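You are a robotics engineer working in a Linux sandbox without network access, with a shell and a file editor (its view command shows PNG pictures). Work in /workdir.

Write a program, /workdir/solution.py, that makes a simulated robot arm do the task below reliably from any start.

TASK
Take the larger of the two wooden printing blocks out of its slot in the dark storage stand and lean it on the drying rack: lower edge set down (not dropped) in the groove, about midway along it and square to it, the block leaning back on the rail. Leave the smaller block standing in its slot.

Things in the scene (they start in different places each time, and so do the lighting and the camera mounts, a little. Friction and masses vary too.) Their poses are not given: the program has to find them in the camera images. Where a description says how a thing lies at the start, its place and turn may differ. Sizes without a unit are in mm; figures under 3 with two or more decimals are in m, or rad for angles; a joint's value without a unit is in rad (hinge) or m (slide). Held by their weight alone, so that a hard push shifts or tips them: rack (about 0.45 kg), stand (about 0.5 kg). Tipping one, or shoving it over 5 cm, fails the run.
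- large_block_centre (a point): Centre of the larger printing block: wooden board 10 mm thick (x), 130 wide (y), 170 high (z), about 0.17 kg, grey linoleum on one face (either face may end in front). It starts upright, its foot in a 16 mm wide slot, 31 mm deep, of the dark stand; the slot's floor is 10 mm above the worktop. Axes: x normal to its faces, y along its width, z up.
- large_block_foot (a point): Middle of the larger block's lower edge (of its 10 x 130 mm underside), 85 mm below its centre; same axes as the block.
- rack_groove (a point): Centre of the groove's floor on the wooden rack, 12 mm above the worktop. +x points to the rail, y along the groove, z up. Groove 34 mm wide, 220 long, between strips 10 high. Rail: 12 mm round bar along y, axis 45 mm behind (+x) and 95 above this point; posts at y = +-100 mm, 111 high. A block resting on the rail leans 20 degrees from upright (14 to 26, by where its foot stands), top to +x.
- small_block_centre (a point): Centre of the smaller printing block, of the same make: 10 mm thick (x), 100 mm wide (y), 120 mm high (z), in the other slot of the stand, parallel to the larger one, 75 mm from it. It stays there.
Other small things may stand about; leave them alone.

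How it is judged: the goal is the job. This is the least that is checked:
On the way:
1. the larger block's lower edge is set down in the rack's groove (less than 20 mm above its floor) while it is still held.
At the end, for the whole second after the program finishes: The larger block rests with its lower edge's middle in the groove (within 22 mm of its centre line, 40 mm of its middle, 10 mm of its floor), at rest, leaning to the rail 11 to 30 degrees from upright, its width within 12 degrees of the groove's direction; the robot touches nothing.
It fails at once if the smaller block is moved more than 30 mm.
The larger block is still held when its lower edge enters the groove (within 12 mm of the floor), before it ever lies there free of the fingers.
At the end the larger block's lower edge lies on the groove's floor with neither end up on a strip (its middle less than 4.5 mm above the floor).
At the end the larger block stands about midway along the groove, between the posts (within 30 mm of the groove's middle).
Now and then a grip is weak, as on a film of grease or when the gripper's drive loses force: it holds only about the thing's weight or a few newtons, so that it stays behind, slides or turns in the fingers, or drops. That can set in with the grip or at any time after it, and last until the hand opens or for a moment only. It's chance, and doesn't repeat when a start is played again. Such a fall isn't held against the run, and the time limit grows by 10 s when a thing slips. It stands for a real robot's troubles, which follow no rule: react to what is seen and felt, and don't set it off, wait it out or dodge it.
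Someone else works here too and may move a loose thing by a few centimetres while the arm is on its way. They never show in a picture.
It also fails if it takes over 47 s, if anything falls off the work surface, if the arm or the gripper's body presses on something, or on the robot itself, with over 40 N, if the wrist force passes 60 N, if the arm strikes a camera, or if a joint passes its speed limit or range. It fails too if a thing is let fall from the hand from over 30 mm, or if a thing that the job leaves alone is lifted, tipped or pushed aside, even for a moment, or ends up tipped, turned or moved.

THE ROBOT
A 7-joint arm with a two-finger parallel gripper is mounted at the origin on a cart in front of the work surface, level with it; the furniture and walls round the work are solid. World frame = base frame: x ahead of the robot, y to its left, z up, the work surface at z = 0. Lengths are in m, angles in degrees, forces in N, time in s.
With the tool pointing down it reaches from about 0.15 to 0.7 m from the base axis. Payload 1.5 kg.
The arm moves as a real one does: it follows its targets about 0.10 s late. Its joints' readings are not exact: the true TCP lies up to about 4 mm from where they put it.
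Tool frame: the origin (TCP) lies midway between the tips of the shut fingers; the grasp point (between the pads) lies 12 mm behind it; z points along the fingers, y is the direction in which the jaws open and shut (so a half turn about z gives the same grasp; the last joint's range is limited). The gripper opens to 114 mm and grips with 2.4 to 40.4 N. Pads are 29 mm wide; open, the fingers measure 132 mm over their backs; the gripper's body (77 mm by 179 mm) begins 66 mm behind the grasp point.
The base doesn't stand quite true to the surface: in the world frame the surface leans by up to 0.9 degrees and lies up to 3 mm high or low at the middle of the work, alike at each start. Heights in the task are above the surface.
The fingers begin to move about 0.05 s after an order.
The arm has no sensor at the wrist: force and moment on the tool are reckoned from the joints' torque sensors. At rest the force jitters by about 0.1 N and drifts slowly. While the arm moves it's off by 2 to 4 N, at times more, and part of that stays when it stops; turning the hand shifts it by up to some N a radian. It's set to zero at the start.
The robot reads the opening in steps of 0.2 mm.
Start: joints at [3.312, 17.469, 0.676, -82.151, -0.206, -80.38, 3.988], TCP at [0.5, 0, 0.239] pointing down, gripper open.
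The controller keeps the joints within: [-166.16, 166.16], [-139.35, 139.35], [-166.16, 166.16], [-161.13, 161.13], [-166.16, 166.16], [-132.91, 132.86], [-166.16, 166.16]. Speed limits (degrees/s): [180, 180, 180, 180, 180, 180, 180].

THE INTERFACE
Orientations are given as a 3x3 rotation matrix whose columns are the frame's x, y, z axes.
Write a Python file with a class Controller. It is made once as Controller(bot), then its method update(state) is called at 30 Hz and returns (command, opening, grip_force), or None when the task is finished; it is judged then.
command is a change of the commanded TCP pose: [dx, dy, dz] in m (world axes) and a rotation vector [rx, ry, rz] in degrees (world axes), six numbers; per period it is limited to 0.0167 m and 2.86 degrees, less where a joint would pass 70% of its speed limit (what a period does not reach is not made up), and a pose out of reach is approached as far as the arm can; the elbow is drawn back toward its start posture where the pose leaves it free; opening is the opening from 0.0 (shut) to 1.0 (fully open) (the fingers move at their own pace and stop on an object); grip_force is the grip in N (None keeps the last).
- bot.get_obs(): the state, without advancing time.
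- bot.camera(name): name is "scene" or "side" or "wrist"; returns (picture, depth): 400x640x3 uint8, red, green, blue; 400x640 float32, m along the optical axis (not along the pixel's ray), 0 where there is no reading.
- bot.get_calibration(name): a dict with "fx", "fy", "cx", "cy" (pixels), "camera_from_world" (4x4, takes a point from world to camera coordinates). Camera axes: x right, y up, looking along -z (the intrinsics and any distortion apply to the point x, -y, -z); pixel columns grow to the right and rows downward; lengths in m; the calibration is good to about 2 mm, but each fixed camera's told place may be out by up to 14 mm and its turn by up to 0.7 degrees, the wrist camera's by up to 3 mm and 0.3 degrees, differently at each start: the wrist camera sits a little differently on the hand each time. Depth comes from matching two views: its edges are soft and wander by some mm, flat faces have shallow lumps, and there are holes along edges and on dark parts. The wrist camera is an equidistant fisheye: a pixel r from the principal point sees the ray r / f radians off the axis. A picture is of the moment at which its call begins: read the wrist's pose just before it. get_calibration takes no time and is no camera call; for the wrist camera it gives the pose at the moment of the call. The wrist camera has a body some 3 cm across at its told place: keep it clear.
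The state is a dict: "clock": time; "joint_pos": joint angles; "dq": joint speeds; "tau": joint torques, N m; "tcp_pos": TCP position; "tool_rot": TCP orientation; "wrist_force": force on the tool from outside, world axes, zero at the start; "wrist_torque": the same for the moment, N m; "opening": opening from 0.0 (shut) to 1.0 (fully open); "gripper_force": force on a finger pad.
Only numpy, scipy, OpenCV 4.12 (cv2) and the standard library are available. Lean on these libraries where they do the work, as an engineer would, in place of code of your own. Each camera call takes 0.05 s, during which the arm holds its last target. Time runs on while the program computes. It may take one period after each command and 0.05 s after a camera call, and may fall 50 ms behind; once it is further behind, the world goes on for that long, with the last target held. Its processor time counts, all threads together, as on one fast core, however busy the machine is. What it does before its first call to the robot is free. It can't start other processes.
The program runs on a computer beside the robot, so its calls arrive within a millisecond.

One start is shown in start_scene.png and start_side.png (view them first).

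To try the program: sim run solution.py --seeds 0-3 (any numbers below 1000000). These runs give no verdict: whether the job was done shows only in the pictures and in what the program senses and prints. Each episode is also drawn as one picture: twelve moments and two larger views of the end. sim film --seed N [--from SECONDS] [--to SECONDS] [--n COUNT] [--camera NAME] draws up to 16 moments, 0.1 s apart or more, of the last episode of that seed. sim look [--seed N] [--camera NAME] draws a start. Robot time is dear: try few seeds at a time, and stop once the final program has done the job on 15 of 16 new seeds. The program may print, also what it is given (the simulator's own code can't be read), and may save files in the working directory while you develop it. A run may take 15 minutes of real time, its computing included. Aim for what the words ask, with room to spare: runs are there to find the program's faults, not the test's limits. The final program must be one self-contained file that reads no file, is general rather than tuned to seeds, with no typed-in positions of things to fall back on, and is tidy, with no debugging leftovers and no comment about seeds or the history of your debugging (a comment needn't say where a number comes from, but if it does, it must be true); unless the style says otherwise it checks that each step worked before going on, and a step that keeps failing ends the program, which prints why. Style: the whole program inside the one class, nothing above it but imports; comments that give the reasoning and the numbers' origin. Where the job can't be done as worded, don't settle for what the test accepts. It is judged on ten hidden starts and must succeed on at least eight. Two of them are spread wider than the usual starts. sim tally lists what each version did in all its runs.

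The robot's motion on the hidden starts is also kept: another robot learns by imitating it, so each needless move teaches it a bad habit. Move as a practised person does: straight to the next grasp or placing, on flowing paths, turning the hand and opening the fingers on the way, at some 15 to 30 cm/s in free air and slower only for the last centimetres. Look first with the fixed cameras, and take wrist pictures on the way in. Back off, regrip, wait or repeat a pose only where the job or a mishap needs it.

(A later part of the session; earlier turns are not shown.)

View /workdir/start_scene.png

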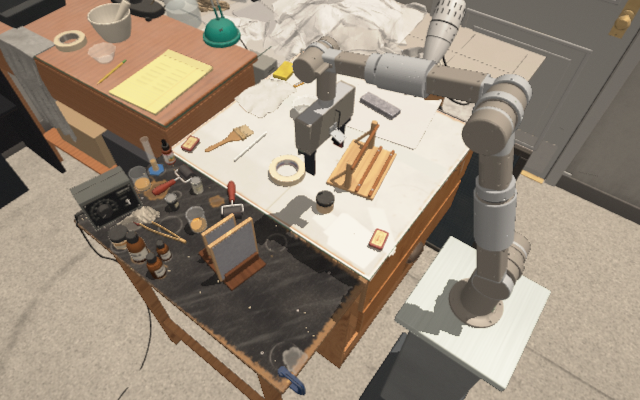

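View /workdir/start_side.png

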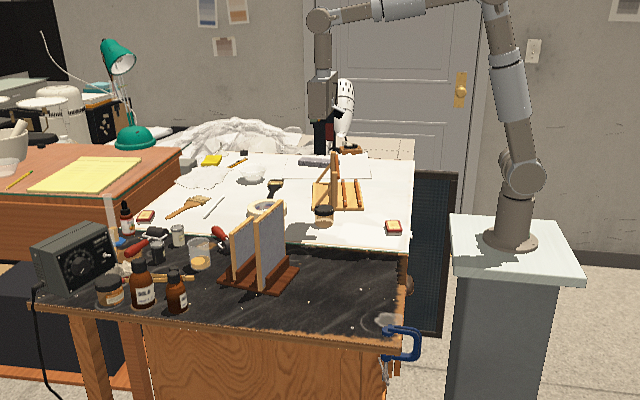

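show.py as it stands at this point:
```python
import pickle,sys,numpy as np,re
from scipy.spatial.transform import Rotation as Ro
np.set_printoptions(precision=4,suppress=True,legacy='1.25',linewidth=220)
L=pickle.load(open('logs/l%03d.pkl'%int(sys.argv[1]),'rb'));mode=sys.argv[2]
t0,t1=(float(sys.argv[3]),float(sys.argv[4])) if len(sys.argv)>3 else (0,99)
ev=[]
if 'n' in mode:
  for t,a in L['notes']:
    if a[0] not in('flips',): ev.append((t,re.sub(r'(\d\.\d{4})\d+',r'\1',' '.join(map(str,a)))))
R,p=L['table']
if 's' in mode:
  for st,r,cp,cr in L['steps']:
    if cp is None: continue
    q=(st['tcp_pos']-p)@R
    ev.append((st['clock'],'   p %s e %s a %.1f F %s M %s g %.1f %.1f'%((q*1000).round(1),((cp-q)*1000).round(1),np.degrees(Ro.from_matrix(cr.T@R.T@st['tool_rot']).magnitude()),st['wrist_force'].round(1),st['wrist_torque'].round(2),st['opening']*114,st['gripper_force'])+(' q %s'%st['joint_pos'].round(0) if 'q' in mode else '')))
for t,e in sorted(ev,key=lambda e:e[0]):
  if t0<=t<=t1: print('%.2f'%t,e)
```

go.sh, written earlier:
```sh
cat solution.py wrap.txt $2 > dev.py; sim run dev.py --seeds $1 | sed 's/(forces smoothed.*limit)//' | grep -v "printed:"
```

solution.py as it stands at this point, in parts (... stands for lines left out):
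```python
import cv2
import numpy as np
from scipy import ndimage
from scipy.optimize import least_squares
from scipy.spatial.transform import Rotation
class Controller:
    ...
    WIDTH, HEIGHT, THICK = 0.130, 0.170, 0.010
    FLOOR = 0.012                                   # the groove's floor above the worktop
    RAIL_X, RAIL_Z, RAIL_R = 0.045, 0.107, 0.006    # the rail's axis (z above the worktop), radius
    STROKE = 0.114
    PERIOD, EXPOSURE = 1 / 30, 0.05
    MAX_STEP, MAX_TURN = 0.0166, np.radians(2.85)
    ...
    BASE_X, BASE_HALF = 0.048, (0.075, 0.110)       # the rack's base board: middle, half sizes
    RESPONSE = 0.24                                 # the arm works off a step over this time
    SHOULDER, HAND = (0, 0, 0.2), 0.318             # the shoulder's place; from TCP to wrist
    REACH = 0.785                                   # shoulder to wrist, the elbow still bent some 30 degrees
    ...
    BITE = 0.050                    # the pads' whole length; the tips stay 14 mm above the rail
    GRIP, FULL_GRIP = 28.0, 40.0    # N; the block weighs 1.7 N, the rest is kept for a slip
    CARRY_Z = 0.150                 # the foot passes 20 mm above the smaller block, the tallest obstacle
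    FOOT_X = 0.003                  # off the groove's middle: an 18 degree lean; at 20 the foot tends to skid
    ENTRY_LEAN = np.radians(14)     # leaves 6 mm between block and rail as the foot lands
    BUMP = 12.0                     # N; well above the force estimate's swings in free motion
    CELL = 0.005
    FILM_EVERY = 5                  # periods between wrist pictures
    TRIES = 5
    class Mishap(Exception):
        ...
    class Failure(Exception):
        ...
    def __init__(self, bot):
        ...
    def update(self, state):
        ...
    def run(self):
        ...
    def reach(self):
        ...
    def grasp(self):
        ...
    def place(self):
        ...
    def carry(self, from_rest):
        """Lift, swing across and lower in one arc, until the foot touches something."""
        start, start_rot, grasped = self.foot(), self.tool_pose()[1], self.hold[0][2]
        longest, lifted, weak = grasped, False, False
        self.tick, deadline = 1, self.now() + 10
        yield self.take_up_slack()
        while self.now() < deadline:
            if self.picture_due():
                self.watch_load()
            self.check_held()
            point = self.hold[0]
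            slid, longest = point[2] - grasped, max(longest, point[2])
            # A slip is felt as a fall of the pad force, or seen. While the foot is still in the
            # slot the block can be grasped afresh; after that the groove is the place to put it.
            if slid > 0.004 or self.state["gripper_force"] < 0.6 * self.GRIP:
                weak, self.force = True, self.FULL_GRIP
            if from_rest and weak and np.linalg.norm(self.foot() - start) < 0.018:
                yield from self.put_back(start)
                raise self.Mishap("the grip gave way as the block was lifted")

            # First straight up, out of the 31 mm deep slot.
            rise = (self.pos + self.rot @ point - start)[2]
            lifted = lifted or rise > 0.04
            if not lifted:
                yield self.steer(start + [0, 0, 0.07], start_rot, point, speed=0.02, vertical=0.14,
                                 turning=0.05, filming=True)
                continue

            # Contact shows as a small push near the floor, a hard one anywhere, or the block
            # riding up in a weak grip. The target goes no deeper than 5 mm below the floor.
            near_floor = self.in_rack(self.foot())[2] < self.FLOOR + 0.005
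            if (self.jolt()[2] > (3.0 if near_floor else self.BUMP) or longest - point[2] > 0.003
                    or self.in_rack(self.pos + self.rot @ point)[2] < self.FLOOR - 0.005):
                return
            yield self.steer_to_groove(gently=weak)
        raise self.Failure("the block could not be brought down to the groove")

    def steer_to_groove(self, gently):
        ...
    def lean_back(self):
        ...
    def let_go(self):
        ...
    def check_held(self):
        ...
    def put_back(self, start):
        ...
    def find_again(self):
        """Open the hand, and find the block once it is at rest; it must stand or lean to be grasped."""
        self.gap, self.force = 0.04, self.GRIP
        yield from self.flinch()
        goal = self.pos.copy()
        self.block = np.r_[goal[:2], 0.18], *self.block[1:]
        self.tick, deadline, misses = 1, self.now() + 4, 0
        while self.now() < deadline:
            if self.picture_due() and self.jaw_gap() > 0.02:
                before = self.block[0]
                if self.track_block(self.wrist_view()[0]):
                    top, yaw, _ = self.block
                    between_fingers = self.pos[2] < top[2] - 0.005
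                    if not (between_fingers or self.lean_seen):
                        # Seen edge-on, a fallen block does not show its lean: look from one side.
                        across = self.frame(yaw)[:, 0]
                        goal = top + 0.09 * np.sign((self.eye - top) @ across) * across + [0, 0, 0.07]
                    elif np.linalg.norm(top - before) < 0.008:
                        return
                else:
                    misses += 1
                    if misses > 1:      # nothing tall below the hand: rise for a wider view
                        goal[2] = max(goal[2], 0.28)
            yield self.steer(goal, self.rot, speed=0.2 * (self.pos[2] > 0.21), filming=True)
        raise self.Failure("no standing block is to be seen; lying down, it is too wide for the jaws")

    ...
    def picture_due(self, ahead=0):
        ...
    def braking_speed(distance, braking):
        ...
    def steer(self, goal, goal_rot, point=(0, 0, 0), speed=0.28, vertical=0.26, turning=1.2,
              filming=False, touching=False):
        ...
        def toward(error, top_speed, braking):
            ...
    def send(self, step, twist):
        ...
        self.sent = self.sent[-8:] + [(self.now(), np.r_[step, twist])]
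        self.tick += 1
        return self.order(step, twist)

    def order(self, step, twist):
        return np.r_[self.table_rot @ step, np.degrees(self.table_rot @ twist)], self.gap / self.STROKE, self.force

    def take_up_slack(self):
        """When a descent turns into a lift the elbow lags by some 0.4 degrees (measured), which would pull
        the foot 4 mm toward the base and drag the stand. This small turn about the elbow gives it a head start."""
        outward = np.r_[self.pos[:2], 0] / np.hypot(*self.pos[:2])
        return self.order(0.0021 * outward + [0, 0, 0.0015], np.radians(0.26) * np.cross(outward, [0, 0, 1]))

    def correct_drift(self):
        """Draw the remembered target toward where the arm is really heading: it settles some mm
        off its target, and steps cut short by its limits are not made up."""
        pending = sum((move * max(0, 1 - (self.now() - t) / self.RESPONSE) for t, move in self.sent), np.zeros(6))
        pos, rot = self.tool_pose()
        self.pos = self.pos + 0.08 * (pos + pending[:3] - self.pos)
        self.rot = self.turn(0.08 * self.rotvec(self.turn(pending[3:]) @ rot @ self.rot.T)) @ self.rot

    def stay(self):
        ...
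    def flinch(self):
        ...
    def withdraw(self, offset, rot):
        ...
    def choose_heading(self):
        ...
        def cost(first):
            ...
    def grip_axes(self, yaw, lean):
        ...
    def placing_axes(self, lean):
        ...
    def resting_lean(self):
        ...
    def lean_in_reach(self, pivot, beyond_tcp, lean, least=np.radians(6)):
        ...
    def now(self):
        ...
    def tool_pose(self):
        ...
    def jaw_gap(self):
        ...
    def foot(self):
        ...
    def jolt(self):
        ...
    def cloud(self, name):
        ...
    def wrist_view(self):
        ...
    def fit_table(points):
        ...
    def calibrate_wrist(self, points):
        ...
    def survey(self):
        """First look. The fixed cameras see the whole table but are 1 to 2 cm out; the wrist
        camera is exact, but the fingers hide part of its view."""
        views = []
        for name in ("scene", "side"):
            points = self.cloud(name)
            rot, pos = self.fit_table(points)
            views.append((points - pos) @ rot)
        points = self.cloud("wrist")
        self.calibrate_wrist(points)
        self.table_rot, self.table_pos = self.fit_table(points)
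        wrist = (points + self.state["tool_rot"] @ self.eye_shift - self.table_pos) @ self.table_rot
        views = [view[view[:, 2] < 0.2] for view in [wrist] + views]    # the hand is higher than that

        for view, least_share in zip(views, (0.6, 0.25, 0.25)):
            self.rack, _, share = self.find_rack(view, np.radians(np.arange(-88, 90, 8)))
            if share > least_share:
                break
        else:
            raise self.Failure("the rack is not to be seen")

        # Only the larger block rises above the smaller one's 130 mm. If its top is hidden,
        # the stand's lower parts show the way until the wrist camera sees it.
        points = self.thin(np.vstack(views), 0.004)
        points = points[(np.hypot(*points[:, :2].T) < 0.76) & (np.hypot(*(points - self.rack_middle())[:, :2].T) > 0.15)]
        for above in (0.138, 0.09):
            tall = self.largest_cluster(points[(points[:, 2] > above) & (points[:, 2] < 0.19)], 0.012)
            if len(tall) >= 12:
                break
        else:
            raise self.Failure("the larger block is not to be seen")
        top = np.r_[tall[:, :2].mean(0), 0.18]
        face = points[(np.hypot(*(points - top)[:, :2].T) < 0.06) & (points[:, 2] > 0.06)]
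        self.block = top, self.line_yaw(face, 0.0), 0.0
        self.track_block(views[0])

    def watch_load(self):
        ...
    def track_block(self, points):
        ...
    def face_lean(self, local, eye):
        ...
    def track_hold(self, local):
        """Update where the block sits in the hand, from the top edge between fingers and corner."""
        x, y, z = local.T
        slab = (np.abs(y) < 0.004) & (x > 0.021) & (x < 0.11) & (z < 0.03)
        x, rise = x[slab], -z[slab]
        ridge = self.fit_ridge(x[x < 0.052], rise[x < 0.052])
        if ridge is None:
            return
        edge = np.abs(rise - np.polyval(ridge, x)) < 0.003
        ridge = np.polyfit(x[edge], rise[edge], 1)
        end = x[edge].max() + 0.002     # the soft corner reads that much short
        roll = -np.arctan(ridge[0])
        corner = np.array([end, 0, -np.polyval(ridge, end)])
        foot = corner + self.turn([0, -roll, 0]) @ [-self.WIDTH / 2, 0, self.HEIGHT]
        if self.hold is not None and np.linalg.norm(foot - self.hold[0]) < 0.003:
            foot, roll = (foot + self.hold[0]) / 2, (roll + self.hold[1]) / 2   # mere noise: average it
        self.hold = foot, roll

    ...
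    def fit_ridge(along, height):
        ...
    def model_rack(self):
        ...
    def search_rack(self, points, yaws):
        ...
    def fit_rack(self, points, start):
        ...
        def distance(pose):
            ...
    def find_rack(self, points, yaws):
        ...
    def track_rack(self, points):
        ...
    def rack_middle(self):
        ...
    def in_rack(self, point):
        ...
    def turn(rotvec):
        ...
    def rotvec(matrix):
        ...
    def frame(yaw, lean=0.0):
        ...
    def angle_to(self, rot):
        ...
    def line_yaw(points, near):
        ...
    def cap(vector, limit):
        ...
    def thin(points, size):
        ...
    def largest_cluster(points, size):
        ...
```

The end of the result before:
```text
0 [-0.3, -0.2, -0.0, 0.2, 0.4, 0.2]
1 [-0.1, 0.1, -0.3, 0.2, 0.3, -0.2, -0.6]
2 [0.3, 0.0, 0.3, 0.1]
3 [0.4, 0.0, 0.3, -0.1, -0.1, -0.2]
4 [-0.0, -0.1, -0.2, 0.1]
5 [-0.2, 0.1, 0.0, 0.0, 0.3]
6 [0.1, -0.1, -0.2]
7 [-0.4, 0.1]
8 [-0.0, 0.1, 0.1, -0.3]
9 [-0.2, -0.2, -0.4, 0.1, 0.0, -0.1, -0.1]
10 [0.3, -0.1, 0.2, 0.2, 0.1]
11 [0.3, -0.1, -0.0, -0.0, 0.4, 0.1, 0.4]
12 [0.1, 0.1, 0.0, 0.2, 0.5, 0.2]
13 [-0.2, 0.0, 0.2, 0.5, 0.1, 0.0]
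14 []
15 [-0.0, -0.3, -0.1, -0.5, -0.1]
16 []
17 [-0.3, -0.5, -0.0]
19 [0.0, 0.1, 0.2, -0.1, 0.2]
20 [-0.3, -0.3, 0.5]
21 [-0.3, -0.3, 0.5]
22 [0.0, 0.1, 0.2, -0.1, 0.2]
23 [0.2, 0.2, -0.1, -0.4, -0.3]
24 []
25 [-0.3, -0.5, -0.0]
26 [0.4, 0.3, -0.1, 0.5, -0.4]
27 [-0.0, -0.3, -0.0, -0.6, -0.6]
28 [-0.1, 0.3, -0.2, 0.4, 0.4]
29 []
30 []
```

```bash
cd /workdir; echo "Controller.REACH=0.745" > fR.txt; sh go.sh 20-20 fA.txt; sh go.sh 27-27 fB.txt; sh go.sh 22-22 fR.txt; sim tally | tail -4
```

```text
seed 20: ran (8.92 s)
  peaks : {'wrist_N': 7.17, 'joint_speed': 0.55}; upsets: ['rack was moved 26 mm at 5.2 s']
    Mishap: the grip gave way as the block was lifted
    Done: the block leans on the rack.
    log 31 hold [[  0.3 119.2   0.2]] range [0.8 1.  0.3] q4max -67 q6 98 q7 93 dtmax 0.083
    0.10 reach | 2.02 grasp | 2.37 carry | 2.37 FAULT | 2.48 put_back | 2.52 find_again | 2.87 reach | 2.87 grasp | 3.28 carry | 6.22 lean_back | 6.22 foot [ 1.5 -1.6 12.2] | 6.70 let_go | 7.57 end [ 55.9  -2.6 172.9] -0.1
seed 20 drawn, picture: /workdir/pics/film_44_20.png
1 run
seed 27: ran (10.95 s)
  peaks : {'wrist_N': 6.6, 'joint_speed': 0.55}; upsets: ['rack was moved 32 mm at 7.0 s']
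    Mishap: the block slipped out of the fingers
    Done: the block leans on the rack.
    log 32 hold [[ -2.3 119.6   0.4]] range [2.9 8.1 0.6] q4max -35 q6 106 q7 124 dtmax 0.083
    0.10 reach | 1.92 grasp | 2.22 carry | 2.77 FAULT | 3.17 find_again | 3.78 reach | 4.92 grasp | 5.22 carry | 8.25 lean_back | 8.25 foot [ 1.7  0.3 12.6] | 8.73 let_go | 9.60 end [ 56.3  -0.3 172.7] -0.1
seed 27 drawn, picture: /workdir/pics/film_45_27.png
1 run
seed 22: ran (7.93 s)
  peaks : {'wrist_N': 4.95, 'joint_speed': 0.45}
    Done: the block leans on the rack.
    log 33 hold [[ -1.9 120.1   0.2]] range [1.1 0.3 0.3] q4max -48 q6 96 q7 111 dtmax 0.083
    0.10 reach | 1.88 grasp | 2.18 carry | 5.33 lean_back | 5.33 foot [ 3.5  0.8 12.1] | 5.48 let_go | 6.58 end [ 54.2   0.9 174.6] -0.2
seed 22 drawn, picture: /workdir/pics/film_46_22.png
1 run
version 14, dev.py: 1 runs, on seeds 20; peak wrist force 7 N, highest fall 0 mm, largest shift of a thing to be left alone 0 mm
version 15, dev.py: 1 runs, on seeds 27; peak wrist force 7 N, highest fall 14 mm, largest shift of a thing to be left alone 2 mm
version 16, dev.py: 1 runs, on seeds 22; peak wrist force 5 N, highest fall 0 mm, largest shift of a thing to be left alone 0 mm
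The program as it stands hasn't run.
```

```bash
cd /workdir; python3 show.py 32 n 3.1 5.3 | cut -c1-100; python3 show.py 31 ns 2.4 3.3 | sed -E 's/M \[[^]]*\]//'| cut -c1-110; python3 show.py 33 ns 5.3 6.6 | sed -E 's/M \[[^]]*\]//'| cut -c1-110; sed -n 1,135p solution.py
```

```text
3.17 find_again
3.57 block [ 0.4193 -0.0998  0.1767] [ 16.9687 -11.5408]
3.78 block [ 0.4195 -0.1001  0.1768] [ 17.279  -11.3488]
3.78 reach
3.97 block [ 0.4192 -0.0997  0.1766] [ 17.1586 -11.4367]
4.18 block [ 0.4188 -0.1002  0.1768] [ 16.7774 -11.0755]
4.40 block [ 0.4183 -0.1003  0.1768] [ 16.4183 -11.0755]
4.62 block [ 0.4183 -0.1008  0.1768] [ 16.4787 -11.0755]
4.83 block [ 0.4184 -0.1008  0.1767] [ 16.1361 -11.0755]
4.92 grasp
5.22 hold [-0.0008  0.      0.1216] 0.2668 [ 0.4506 -0.0903  0.0103]
5.22 carry
2.45    p [ 479.5 -162.4  128.5] e [-0.5  1.2  2.8] a 0.2 F [-5.1 -4.4  3.4]  g 9.8 28.0
2.48 put_back
2.48    p [ 479.4 -162.4  128.5] e [-0.5  1.1  0.6] a 0.2 F [-5.2 -4.6  2. ]  g 10.0 0.0
2.52 hold [0.0003 0.     0.1191] 0.2571 [ 0.4792 -0.1624  0.0093]
2.52 find_again
2.52    p [ 479.3 -162.4  128.4] e [-0.3  1.   0.5] a 0.2 F [-5.5 -4.1  1.2]  g 10.3 0.1
2.60    p [ 479.3 -162.3  127.9] e [-0.3  0.8  1. ] a 0.2 F [-6.3 -3.9  0.6]  g 10.5 0.1
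2.63    p [ 479.5 -162.3  127.7] e [-0.5  0.8  1.2] a 0.2 F [-6.1 -4.2  0.4]  g 10.9 0.0
2.67    p [ 479.7 -162.3  127.7] e [-0.6  0.7  1.3] a 0.2 F [-6.2 -3.8  0. ]  g 13.0 0.0
2.70    p [ 480.  -162.3  127.8] e [-0.8  0.7  1.2] a 0.2 F [-5.9 -3.9  0. ]  g 15.9 0.0
2.73    p [ 480.3 -162.5  128. ] e [-1.   0.8  0.9] a 0.2 F [-5.8 -4.4  0.4]  g 19.2 0.0
2.77    p [ 480.5 -162.5  128.3] e [-1.1  0.8  0.7] a 0.2 F [-5.2 -4.5  0.5]  g 22.7 0.0
2.80    p [ 480.8 -162.7  128.5] e [-1.3  0.8  0.4] a 0.2 F [-5.2 -4.1  0.5]  g 26.3 0.0
2.83    p [ 481.  -162.7  128.7] e [-1.4  0.8  0.3] a 0.2 F [-5.2 -4.   0.4]  g 30.1 0.0
2.87 block [ 0.4787 -0.1608  0.1792] [-11.6488   0.    ]
2.87 reach
2.87 grasp
2.87    p [ 481.2 -162.8  128.9] e [-1.6  0.9  0.1] a 0.2 F [-4.9 -4.3 -0. ]  g 33.8 0.0
2.95    p [ 481.6 -162.8  129.3] e [-2.   0.9 -0.3] a 0.2 F [-4.7 -4.3  0.5]  g 38.9 0.0
2.98    p [ 481.6 -162.9  129.4] e [-2.   1.  -0.3] a 0.2 F [-4.8 -4.5  0.3]  g 39.0 0.0
3.02    p [ 481.6 -162.8  129.4] e [-2.   0.9 -0.4] a 0.2 F [-4.8 -4.4  0.3]  g 37.3 0.0
3.05    p [ 481.6 -162.9  129.4] e [-2.   1.  -0.4] a 0.2 F [-4.6 -4.5  0.4]  g 34.6 0.0
3.08    p [ 481.6 -162.9  129.4] e [-2.   1.  -0.4] a 0.2 F [-4.7 -4.5  0.6]  g 31.3 0.0
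3.12    p [ 481.6 -162.9  129.4] e [-2.   1.  -0.4] a 0.2 F [-4.9 -4.5  0.7]  g 27.8 0.0
3.15    p [ 481.6 -162.9  129.4] e [-2.   1.  -0.4] a 0.2 F [-4.8 -4.5  0.7]  g 24.1 0.0
3.18    p [ 481.6 -162.8  129.4] e [-2.   0.9 -0.4] a 0.2 F [-4.9 -4.6  0.6]  g 20.5 0.0
3.22    p [ 481.6 -162.9  129.4] e [-2.   1.  -0.4] a 0.2 F [-5.  -4.6  0.7]  g 16.7 0.0
3.25    p [ 481.4 -162.8  129.4] e [-1.8  0.9 -0.4] a 0.2 F [-4.7 -4.6  0.7]  g 13.0 0.0
3.28 hold [0.0001 0.     0.12  ] 0.2583 [ 0.481  -0.163   0.0094]
3.28 carry
3.28    p [ 480.9 -162.7  129.4] e [-1.3  0.8 -0.4] a 0.1 F [-5.6 -4.7  0.5]  g 9.8 28.2
5.30    p [572.2 289.6 128.4] e [-0.1 -0.5 -0.8] a 0.5 F [-0.7  1.8  3.9]  g 9.8 28.0
5.33 hold [-0.0014  0.      0.1204] 0.0892 [0.5461 0.2862 0.0108]
5.33 rack [ 0.5428  0.2848 -0.0013  0.1805] True
5.33 lean_back
5.33 foot [ 3.4805  0.7875 12.1123]
5.33    p [572.3 289.5 128.3] e [-0.4 -0.3 -0.4] a 0.5 F [-0.4  2.3  5.6]  g 9.8 28.0
5.42    p [572.3 289.7 128.3] e [-0.6 -0.4 -0.3] a 0.5 F [-0.5  2.3  3.4]  g 9.8 28.0
5.45    p [572.3 289.7 128.4] e [-0.7 -0.3 -0.2] a 0.5 F [-1.   2.1  2.8]  g 9.8 28.0
5.48 let_go
5.48    p [572.4 289.7 128.3] e [-0.8 -0.3 -0.1] a 0.4 F [-1.   2.   4.5]  g 9.8 28.0
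5.52    p [572.4 289.6 128.2] e [-0.8 -0.2 -0. ] a 0.4 F [-0.5  2.1  7. ]  g 9.8 28.0
5.55    p [572.6 289.5 128.1] e [-1.  -0.1  0.1] a 0.2 F [-1.9  1.9  4.1]  g 10.3 0.0
5.58    p [573.9 290.1 126.8] e [-2.3 -0.7  1.4] a 0.4 F [0.7 2.  2.3]  g 12.4 0.0
5.62    p [573.2 290.1 126. ] e [-1.6 -0.7  2.2] a 0.2 F [0.3 2.9 3. ]  g 15.2 0.1
5.65    p [572.2 289.6 126. ] e [-0.6 -0.2  2.2] a 0.2 F [-1.2  1.4  3.2]  g 18.6 0.0
5.68    p [573.  289.9 125.7] e [-1.4 -0.5  2.5] a 0.1 F [0.8 2.1 2.8]  g 22.1 0.1
5.72    p [572.5 289.4 125.5] e [-0.9 -0.   2.7] a 0.2 F [-0.1  1.3  1.9]  g 25.7 0.1
5.75    p [572.1 289.3 125.4] e [-0.5  0.1  2.8] a 0.3 F [0.  1.3 2.2]  g 29.5 0.1
5.78    p [572.3 289.5 125.3] e [-0.7 -0.1  2.9] a 0.2 F [0.9 1.9 1.5]  g 33.2 0.1
5.82    p [571.8 289.3 125.5] e [-0.2  0.1  2.7] a 0.3 F [-0.6  0.7  1.1]  g 37.0 0.1
5.85    p [571.9 289.5 125.6] e [-0.3 -0.1  2.6] a 0.2 F [0.2 1.1 0.9]  g 40.6 0.0
5.88    p [571.8 289.6 126. ] e [-0.2 -0.2  2.2] a 0.2 F [-0.1  1.1  1. ]  g 44.4 0.0
5.92    p [571.6 289.6 126.3] e [ 0.  -0.2  1.9] a 0.2 F [-0.1  1.6  1.1]  g 48.2 0.0
5.95    p [571.8 289.8 126.6] e [ 0.2 -0.3  2.6] a 0.5 F [0.4 2.3 0.8]  g 51.9 0.0
5.98    p [571.6 289.8 126.8] e [ 1.  -0.1  4.3] a 1.3 F [-0.1  1.9  1.1]  g 55.7 0.0
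6.02    p [571.5 289.7 127. ] e [2.2 0.1 7.1] a 1.9 F [-0.5  2.   0.5]  g 59.5 0.0
6.05    p [571.7 289.8 127.4] e [ 3.4  0.3 10.8] a 2.4 F [-0.3  1.7 -0.2]  g 63.3 0.0
6.08    p [572.1 289.8 128.7] e [ 4.7  0.7 14.6] a 2.7 F [-1.4  2.6  0. ]  g 66.6 0.0
6.12    p [572.9 289.5 131.5] e [ 6.   1.3 18. ] a 2.9 F [-1.6  3.   0.1]  g 68.5 0.0
6.15    p [574.3 289.6 135.6] e [ 6.8  1.6 20.3] a 2.9 F [-1.2  2.2 -1.3]  g 69.5 0.0
6.18    p [575.9 289.9 140.8] e [ 7.3  1.6 21.4] a 2.9 F [-0.7  2.9 -0.9]  g 70.0 0.0
6.22    p [577.8 290.4 146.7] e [ 7.6  1.5 21.4] a 2.9 F [-0.6  1.6  1.9]  g 70.3 0.0
6.25    p [579.2 290.7 152.7] e [ 8.4  1.6 20.8] a 2.9 F [-1.2  1.5 -0.7]  g 70.3 0.0
6.28    p [580.4 291.2 158.5] e [ 8.9  1.5 19.9] a 3.1 F [-1.4  1.8 -0.1]  g 70.4 0.0
6.32    p [582.4 292.2 164.2] e [ 8.3  0.7 18.6] a 2.9 F [-1.1  2.7  0.6]  g 70.4 0.0
6.35    p [584.5 292.8 169.8] e [ 7.3  0.4 16.9] a 2.7 F [0.5 2.2 0.4]  g 70.4 0.0
6.38    p [586.5 292.9 175.1] e [ 6.2  0.5 15. ] a 2.3 F [-0.7  3.1 -0.2]  g 70.4 0.0
6.42    p [588.3 293.1 179.8] e [ 5.1  0.4 13.2] a 2.0 F [0.1 2.4 0.6]  g 70.4 0.0
6.45    p [589.8 293.3 184.1] e [ 4.1  0.3 11.4] a 1.6 F [-0.8  1.1  1. ]  g 70.4 0.0
6.48    p [591.  293.5 187.7] e [3.3 0.1 9.8] a 1.3 F [-0.5  2.2  0.1]  g 70.4 0.0
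6.52    p [591.9 293.6 190.8] e [2.6 0.  8.4] a 1.0 F [-1.2  1.7 -0.7]  g 70.4 0.0
6.55    p [592.7 293.8 193.4] e [ 2.1 -0.1  7.1] a 0.8 F [-0.7  1.7 -0.2]  g 70.4 0.0
6.58 block [0.5959 0.2954 0.1733] [10.1651 18.449 ]
6.58 end [ 54.1619   0.9129 174.6269] -0.2
6.58    p [593.3 293.8 195.4] e [ 1.5 -0.1  5.1] a 0.6 F [-1.3  0.9  0.2]  g 70.4 0.0
import cv2
import numpy as np
from scipy import ndimage
from scipy.optimize import least_squares
from scipy.spatial.transform import Rotation


class Controller:
    """Takes the larger printing block from its stand and leans it on the drying rack.

    The block is too wide for the jaws, so it is pinched across its thickness from above.
    Block and rack are tracked in the wrist depth picture all the way in, as either may be moved.
    Lengths are in m, angles in rad. Poses are in the table frame: the world frame, levelled so
    that the worktop is z = 0. The steps are generators that yield one command per period.
    """

    # From the task's description.
    WIDTH, HEIGHT, THICK = 0.130, 0.170, 0.010
    FLOOR = 0.012                                   # the groove's floor above the worktop
    RAIL_X, RAIL_Z, RAIL_R = 0.045, 0.107, 0.006    # the rail's axis (z above the worktop), radius
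    STROKE = 0.114
    PERIOD, EXPOSURE = 1 / 30, 0.05
    MAX_STEP, MAX_TURN = 0.0166, np.radians(2.85)

    # Measured with the robot.
    BASE_X, BASE_HALF = 0.048, (0.075, 0.110)       # the rack's base board: middle, half sizes
    RESPONSE = 0.24                                 # the arm works off a step over this time
    SHOULDER, HAND = (0, 0, 0.2), 0.318             # the shoulder's place; from TCP to wrist
    REACH = 0.785                                   # shoulder to wrist, the elbow still bent some 30 degrees

    # Chosen.
    BITE = 0.050                    # the pads' whole length; the tips stay 14 mm above the rail
    GRIP, FULL_GRIP = 28.0, 40.0    # N; the block weighs 1.7 N, the rest is kept for a slip
    CARRY_Z = 0.150                 # the foot passes 20 mm above the smaller block, the tallest obstacle
    FOOT_X = 0.003                  # off the groove's middle: an 18 degree lean; at 20 the foot tends to skid
    ENTRY_LEAN = np.radians(14)     # leaves 6 mm between block and rail as the foot lands
    BUMP = 12.0                     # N; well above the force estimate's swings in free motion
    CELL = 0.005
    FILM_EVERY = 5                  # periods between wrist pictures
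    TRIES = 5

    class Mishap(Exception):
        """A step went wrong in a way that a fresh grasp may mend."""

    class Failure(Exception):
        """The job cannot be finished."""

    def __init__(self, bot):
        self.bot = bot
        self.state = None
        self.rays = {}
        self.field_low, self.field_step = np.array([-0.05, -0.134, -0.01]), 0.002
        self.rack_field = self.model_rack()
        self.table_rot, self.table_pos = np.eye(3), np.zeros(3)
        self.eye, self.eye_shift = None, np.zeros(3)    # the wrist camera's place, and its correction
        self.block, self.block_seen = None, -np.inf     # (top edge's middle, yaw, lean), and when seen
        self.lean_seen = False                          # whether the last sight of it showed a face
        self.rack, self.rack_seen = None, -np.inf       # the groove's (x, y, worktop's z, yaw), and when seen
        self.hold = None                                # (block's foot in the tool frame, its roll there)
        self.pos = self.rot = None                      # the commanded tool pose
        self.heading = None                             # roughly where the tool's x is to point
        self.vel, self.spin = np.zeros(3), np.zeros(3)
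        self.gap, self.force = self.STROKE, self.GRIP
        self.tick, self.sent, self.felt = 1, [], []
        self.job = self.run()

    def update(self, state):
        self.state = state
        self.felt = self.felt[-8:] + [state["wrist_force"]]
        try:
            return next(self.job)
        except StopIteration:
            return None
        except self.Failure as why:
            print("Stopped:", why)
            return None

    # ------------------------------------------------------------------ the job

    def run(self):
        self.survey()
        self.pos, self.rot = self.tool_pose()
        self.choose_heading()
        for _ in range(self.TRIES):
            try:
                yield from self.reach()
                yield from self.grasp()
                yield from self.place()
                yield from self.lean_back()
                yield from self.let_go()
                print("Done: the block leans on the rack.")
                return
            except self.Mishap as why:
                print("Mishap:", why)
                yield from self.find_again()
        raise self.Failure("the block was not placed in %d tries" % self.TRIES)

    def reach(self):
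        """Turn the hand on the way and slide the open fingers down over the block's top edge."""
        self.tick, deadline = 1, self.now() + 8
        while self.now() < deadline:
            if self.picture_due():
                self.track_block(self.wrist_view()[0])
            top, yaw, lean = self.block
            rot = self.grip_axes(yaw, lean)
            off, angle = (self.pos - top) @ rot, self.angle_to(rot)
            # A block that leans far rests on something, which the rear finger must stay above.
            bite = self.BITE if abs(lean) < np.radians(13) else 0.03
            if np.linalg.norm(off - [0, 0, bite]) < 0.002 and angle < 0.01:
                return
            if off[2] > -0.01 and np.linalg.norm(self.jolt()) > self.BUMP:
                yield from self.flinch()
                yield from self.withdraw(-0.04 * self.rot[:, 2], self.rot)
                raise self.Mishap("the fingers struck something")
            # The fingers go down only as far as they are lined up, which rounds the path.
            miss = np.hypot(off[1], 0.6 * off[0]) + 0.05 * angle
            depth = np.interp(miss, [0.012, 0.025, 0.08], [bite, -0.015, -0.055])
            if self.now() - self.block_seen > 0.6:
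                depth = min(depth, -0.05)
            elif self.jaw_gap() < 0.022:
                depth = min(depth, off[2])
            self.gap = 0.03 if off[2] > 0.005 and miss < 0.007 else 0.06
            # Travel is paced so that it ends together with the turn.
            speed = np.clip(1.2 * np.hypot(*off[:2]) / (angle + 1e-3), 0.12, 0.28)
            yield self.steer(top + depth * rot[:, 2], rot, speed=speed, vertical=0.2, filming=True)
        raise self.Failure("the hand could not be brought over the block")

    def grasp(self):
        self.gap, self.force, self.hold = 0.0, self.GRIP, None
        deadline = self.now() + 1.0
        while self.state["gripper_force"] < 0.7 * self.GRIP and self.now() < deadline:
            if self.jaw_gap() < self.THICK + 0.002:
                deadline = min(deadline, self.now() + 0.2)
            yield self.stay()
        if abs(self.jaw_gap() - self.THICK) < 0.003 and self.state["gripper_force"] >= 0.7 * self.GRIP:
```

```bash
cd /workdir; python3 - <<'E'
s=open('solution.py').read()
def rep(a,b,n=1):
    global s
    assert s.count(a)==n,a
    s=s.replace(a,b)
rep('''    FLOOR = 0.012  ''','''    TOP_Z = 0.010 + HEIGHT                          # its top edge, standing in the slot
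    FLOOR = 0.012  ''')
rep("np.r_[goal[:2], 0.18]","np.r_[goal[:2], self.TOP_Z]")
rep("np.r_[tall[:, :2].mean(0), 0.18]","np.r_[tall[:, :2].mean(0), self.TOP_Z]")
rep("# leaves 6 mm between block and rail as the foot lands","# leaves 7 mm between block and rail as the foot lands")
rep("    CELL = 0.005\n","    CELL = 0.005                    # grid on which the rack is sought; half a strip's width\n")
rep("# periods between wrist pictures","# periods between wrist pictures; each one stalls the target")
rep('''                print("Done: the block leans on the rack.")
''','''                print("Done: the block leans on the rail, %.0f mm from midway and %.1f degrees from square."
                      % (1000 * abs(self.in_rack(self.block[0])[1]), np.degrees(abs(self.block[1] - self.rack[3]))))
''')
rep('''    def grasp(self):
        self.gap, self.force, self.hold = 0.0, self.GRIP, None
        deadline = self.now() + 1.0
''','''    def grasp(self):
        """Close while the arm settles; the opening and the pad force must both say that the block is held."""
        self.gap, self.force, self.hold = 0.0, self.GRIP, None
        goal, rot, deadline = self.pos, self.rot, self.now() + 1.0
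''')
rep('''                deadline = min(deadline, self.now() + 0.2)
            yield self.stay()
''','''                deadline = min(deadline, self.now() + 0.2)
                yield self.stay()
            else:
                yield self.steer(goal, rot)
''')
rep("yield self.take_up_slack()","yield self.take_up_slack(+1)")
rep('''        yield from self.flinch()
        self.tick, deadline = 0, self.now() + 1.5
''','''        yield from self.flinch()
        yield self.take_up_slack(-1)
        self.tick, deadline = 0, self.now() + 1.5
''')
a=s.index("    def take_up_slack");b=s.index("    def correct_drift")
s=s[:a]+'''    def take_up_slack(self, sense):
        """When a descent turns into a lift (sense +1) the elbow lags by some 0.4 degrees, as measured. That would
        pull the foot 4 mm toward the base and drag the stand, so a small turn about the elbow gives it a head start."""
        outward = np.r_[self.pos[:2], 0] / np.hypot(*self.pos[:2])
        return self.order(sense * (0.0021 * outward + [0, 0, 0.0015]),
                          sense * np.radians(0.26) * np.cross(outward, [0, 0, 1]))

'''+s[b:]
rep('''        ridge = np.polyfit(x[edge], rise[edge], 1)
''','''        if edge.sum() < 15:
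            return
        ridge = np.polyfit(x[edge], rise[edge], 1)
''')
open('solution.py','w').write(s)
E
sim run solution.py --seeds 100-107 | sed 's/(forces smoothed.*limit)//' | grep -v "printed:"; sim tally | tail -2
```

```text
seed 100: ran (8.62 s)
  peaks : {'wrist_N': 5.31, 'joint_speed': 0.61}
    Done: the block leans on the rail, 1 mm from midway and 0.0 degrees from square.
seed 101: ran (8.25 s)
  peaks : {'wrist_N': 6.35, 'joint_speed': 0.66}
    Done: the block leans on the rail, 2 mm from midway and 0.0 degrees from square.
seed 102: ran (8.35 s)
  peaks : {'wrist_N': 6.54, 'joint_speed': 0.58}; upsets: ['rack was moved 26 mm at 4.7 s']
    Done: the block leans on the rail, 2 mm from midway and 0.2 degrees from square.
seed 103: ran (8.47 s)
  peaks : {'wrist_N': 5.22, 'joint_speed': 0.46}; upsets: ['rack was moved 18 mm at 5.0 s']
    Done: the block leans on the rail, 3 mm from midway and 0.3 degrees from square.
seed 104: ran (8.68 s)
  peaks : {'wrist_N': 6.72, 'joint_speed': 0.28}
    Done: the block leans on the rail, 2 mm from midway and 0.1 degrees from square.
seed 105: ran (9.73 s)
  peaks : {'wrist_N': 5.72, 'joint_speed': 0.56}; upsets: ['rack was moved 29 mm at 6.2 s']
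    Mishap: the grip gave way as the block was lifted
    Done: the block leans on the rail, 6 mm from midway and 0.1 degrees from square.
seed 106: ran (8.15 s)
  peaks : {'wrist_N': 4.63, 'joint_speed': 0.51}
    Done: the block leans on the rail, 0 mm from midway and 0.3 degrees from square.
seed 107: ran (8.23 s)
  peaks : {'wrist_N': 7.03, 'joint_speed': 0.42}
    Done: the block leans on the rail, 1 mm from midway and 0.1 degrees from square.
seed 100 drawn, picture: /workdir/pics/film_54_100.png
seed 101 drawn, picture: /workdir/pics/film_54_101.png
seed 102 drawn, picture: /workdir/pics/film_54_102.png
seed 103 drawn, picture: /workdir/pics/film_54_103.png
seed 104 drawn, picture: /workdir/pics/film_54_104.png
seed 105 drawn, picture: /workdir/pics/film_54_105.png
seed 106 drawn, picture: /workdir/pics/film_54_106.png
seed 107 drawn, picture: /workdir/pics/film_54_107.png
8 run
version 16, dev.py: 1 runs, on seeds 22; peak wrist force 5 N, highest fall 0 mm, largest shift of a thing to be left alone 0 mm
version 17, solution.py as it stands: 8 runs, on seeds 100-107; peak wrist force 7 N, highest fall 0 mm, largest shift of a thing to be left alone 0 mm
```

```bash
cd /workdir; sim run solution.py --seeds 108-115 | sed 's/(forces smoothed.*limit)//' | grep -v "printed:"; sim tally | tail -1; python3 -c "
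import cv2,numpy as np,glob
I=[cv2.putText(cv2.resize(cv2.imread(sorted(glob.glob('pics/film_*_%d.png'%k))[-1])[675:,600:][130:390,150:450],None,fx=1.6,fy=1.6),str(k),(8,30),0,1,(0,255,0),2) for k in range(100,116)]
cv2.imwrite('pics/t.png',np.vstack([np.hstack(I[i:i+4]) for i in range(0,16,4)]))"
```

View /workdir/pics/t.png

```text
seed 108: ran (7.82 s)
  peaks : {'wrist_N': 8.26, 'joint_speed': 0.5}; upsets: ['rack was moved 27 mm at 4.1 s']
    Done: the block leans on the rail, 1 mm from midway and 0.1 degrees from square.
seed 109: ran (8.18 s)
  peaks : {'wrist_N': 4.65, 'joint_speed': 0.59}
    Done: the block leans on the rail, 1 mm from midway and 0.0 degrees from square.
seed 110: ran (8.33 s)
  peaks : {'wrist_N': 6.16, 'joint_speed': 0.64}
    Done: the block leans on the rail, 1 mm from midway and 0.2 degrees from square.
seed 111: ran (7.92 s)
  peaks : {'wrist_N': 6.09, 'joint_speed': 0.4}
    Done: the block leans on the rail, 1 mm from midway and 0.1 degrees from square.
seed 112: ran (8.22 s)
  peaks : {'wrist_N': 5.51, 'joint_speed': 0.42}
    Done: the block leans on the rail, 0 mm from midway and 0.2 degrees from square.
seed 113: ran (8.25 s)
  peaks : {'wrist_N': 4.62, 'joint_speed': 0.67}
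    Done: the block leans on the rail, 1 mm from midway and 0.1 degrees from square.
seed 114: ran (8.07 s)
  peaks : {'wrist_N': 4.76, 'joint_speed': 0.33}
    Done: the block leans on the rail, 2 mm from midway and 0.2 degrees from square.
seed 115: ran (8.62 s)
  peaks : {'wrist_N': 5.41, 'joint_speed': 0.42}
    Done: the block leans on the rail, 2 mm from midway and 0.1 degrees from square.
seed 108 drawn, picture: /workdir/pics/film_62_108.png
seed 109 drawn, picture: /workdir/pics/film_62_109.png
seed 110 drawn, picture: /workdir/pics/film_62_110.png
seed 111 drawn, picture: /workdir/pics/film_62_111.png
seed 112 drawn, picture: /workdir/pics/film_62_112.png
seed 113 drawn, picture: /workdir/pics/film_62_113.png
seed 114 drawn, picture: /workdir/pics/film_62_114.png
seed 115 drawn, picture: /workdir/pics/film_62_115.png
8 run
version 17, solution.py as it stands: 16 runs, on seeds 100-115; peak wrist force 8 N, highest fall 0 mm, largest shift of a thing to be left alone 0 mm
```

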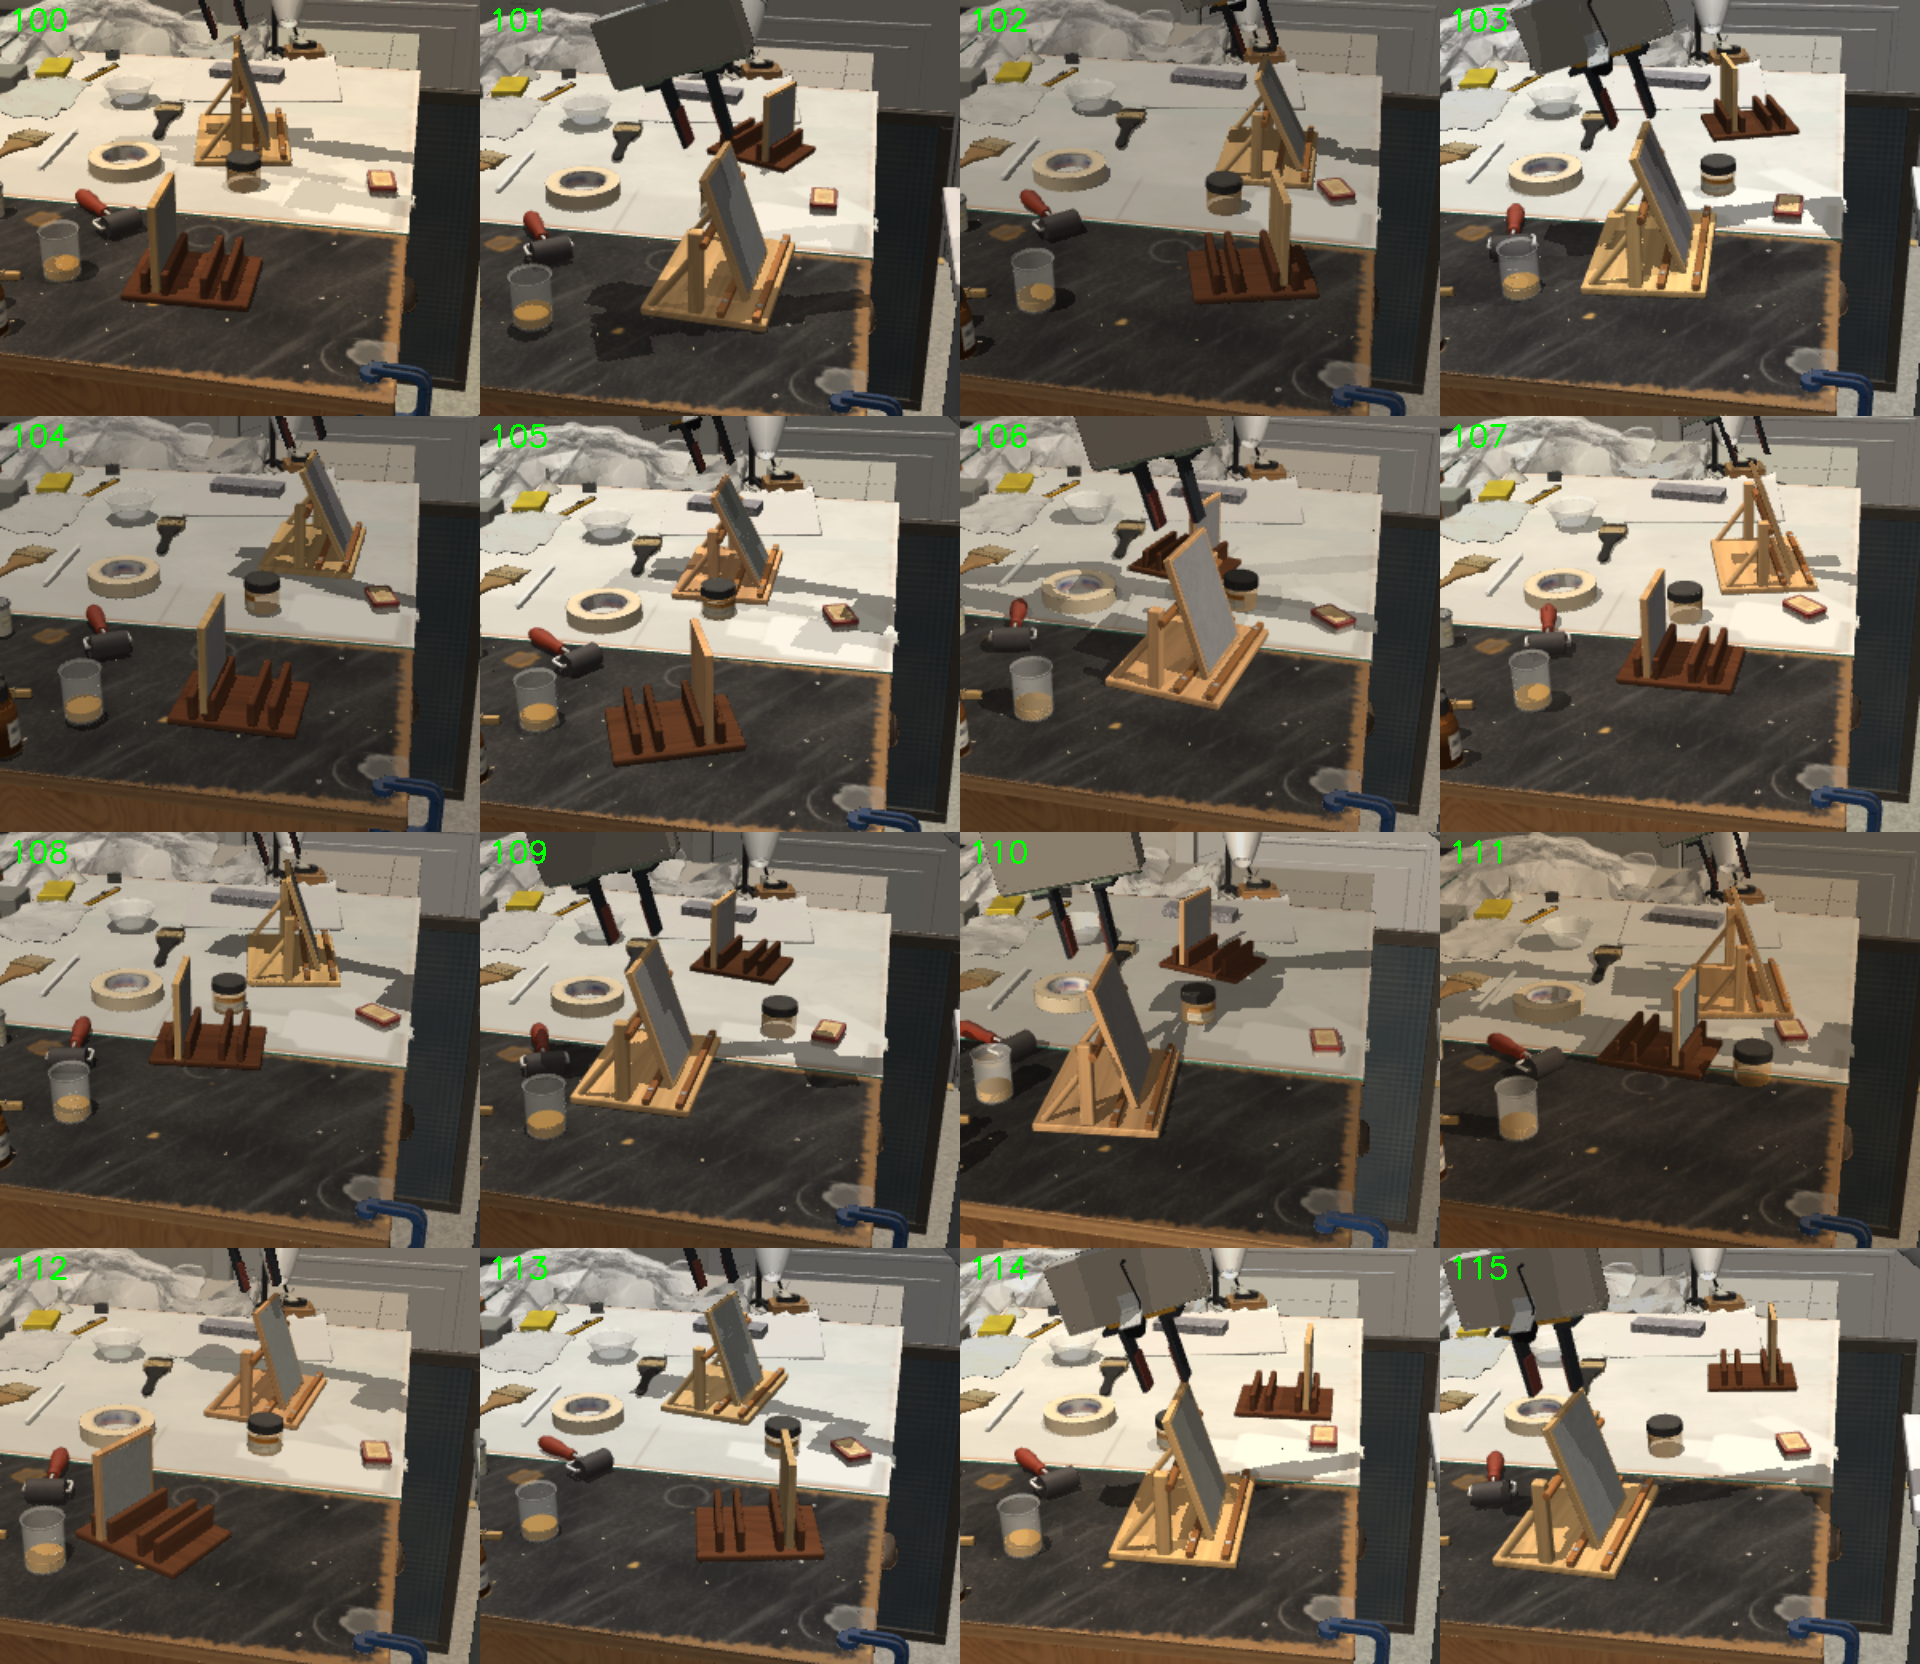

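```bash
cd /workdir; grep -nEi "seed|note\(|open\(|debug|pickle" solution.py; python3 -c "
import ast;print([type(n).__name__ for n in ast.parse(open('solution.py').read()).body])"; rm -rf logs data dev.py v3.py f?.txt __pycache__; sim tally | tail -1
```

```text
['Import', 'Import', 'ImportFrom', 'ImportFrom', 'ImportFrom', 'ClassDef']
version 17, solution.py as it stands: 16 runs, on seeds 100-115; peak wrist force 8 N, highest fall 0 mm, largest shift of a thing to be left alone 0 mm
```

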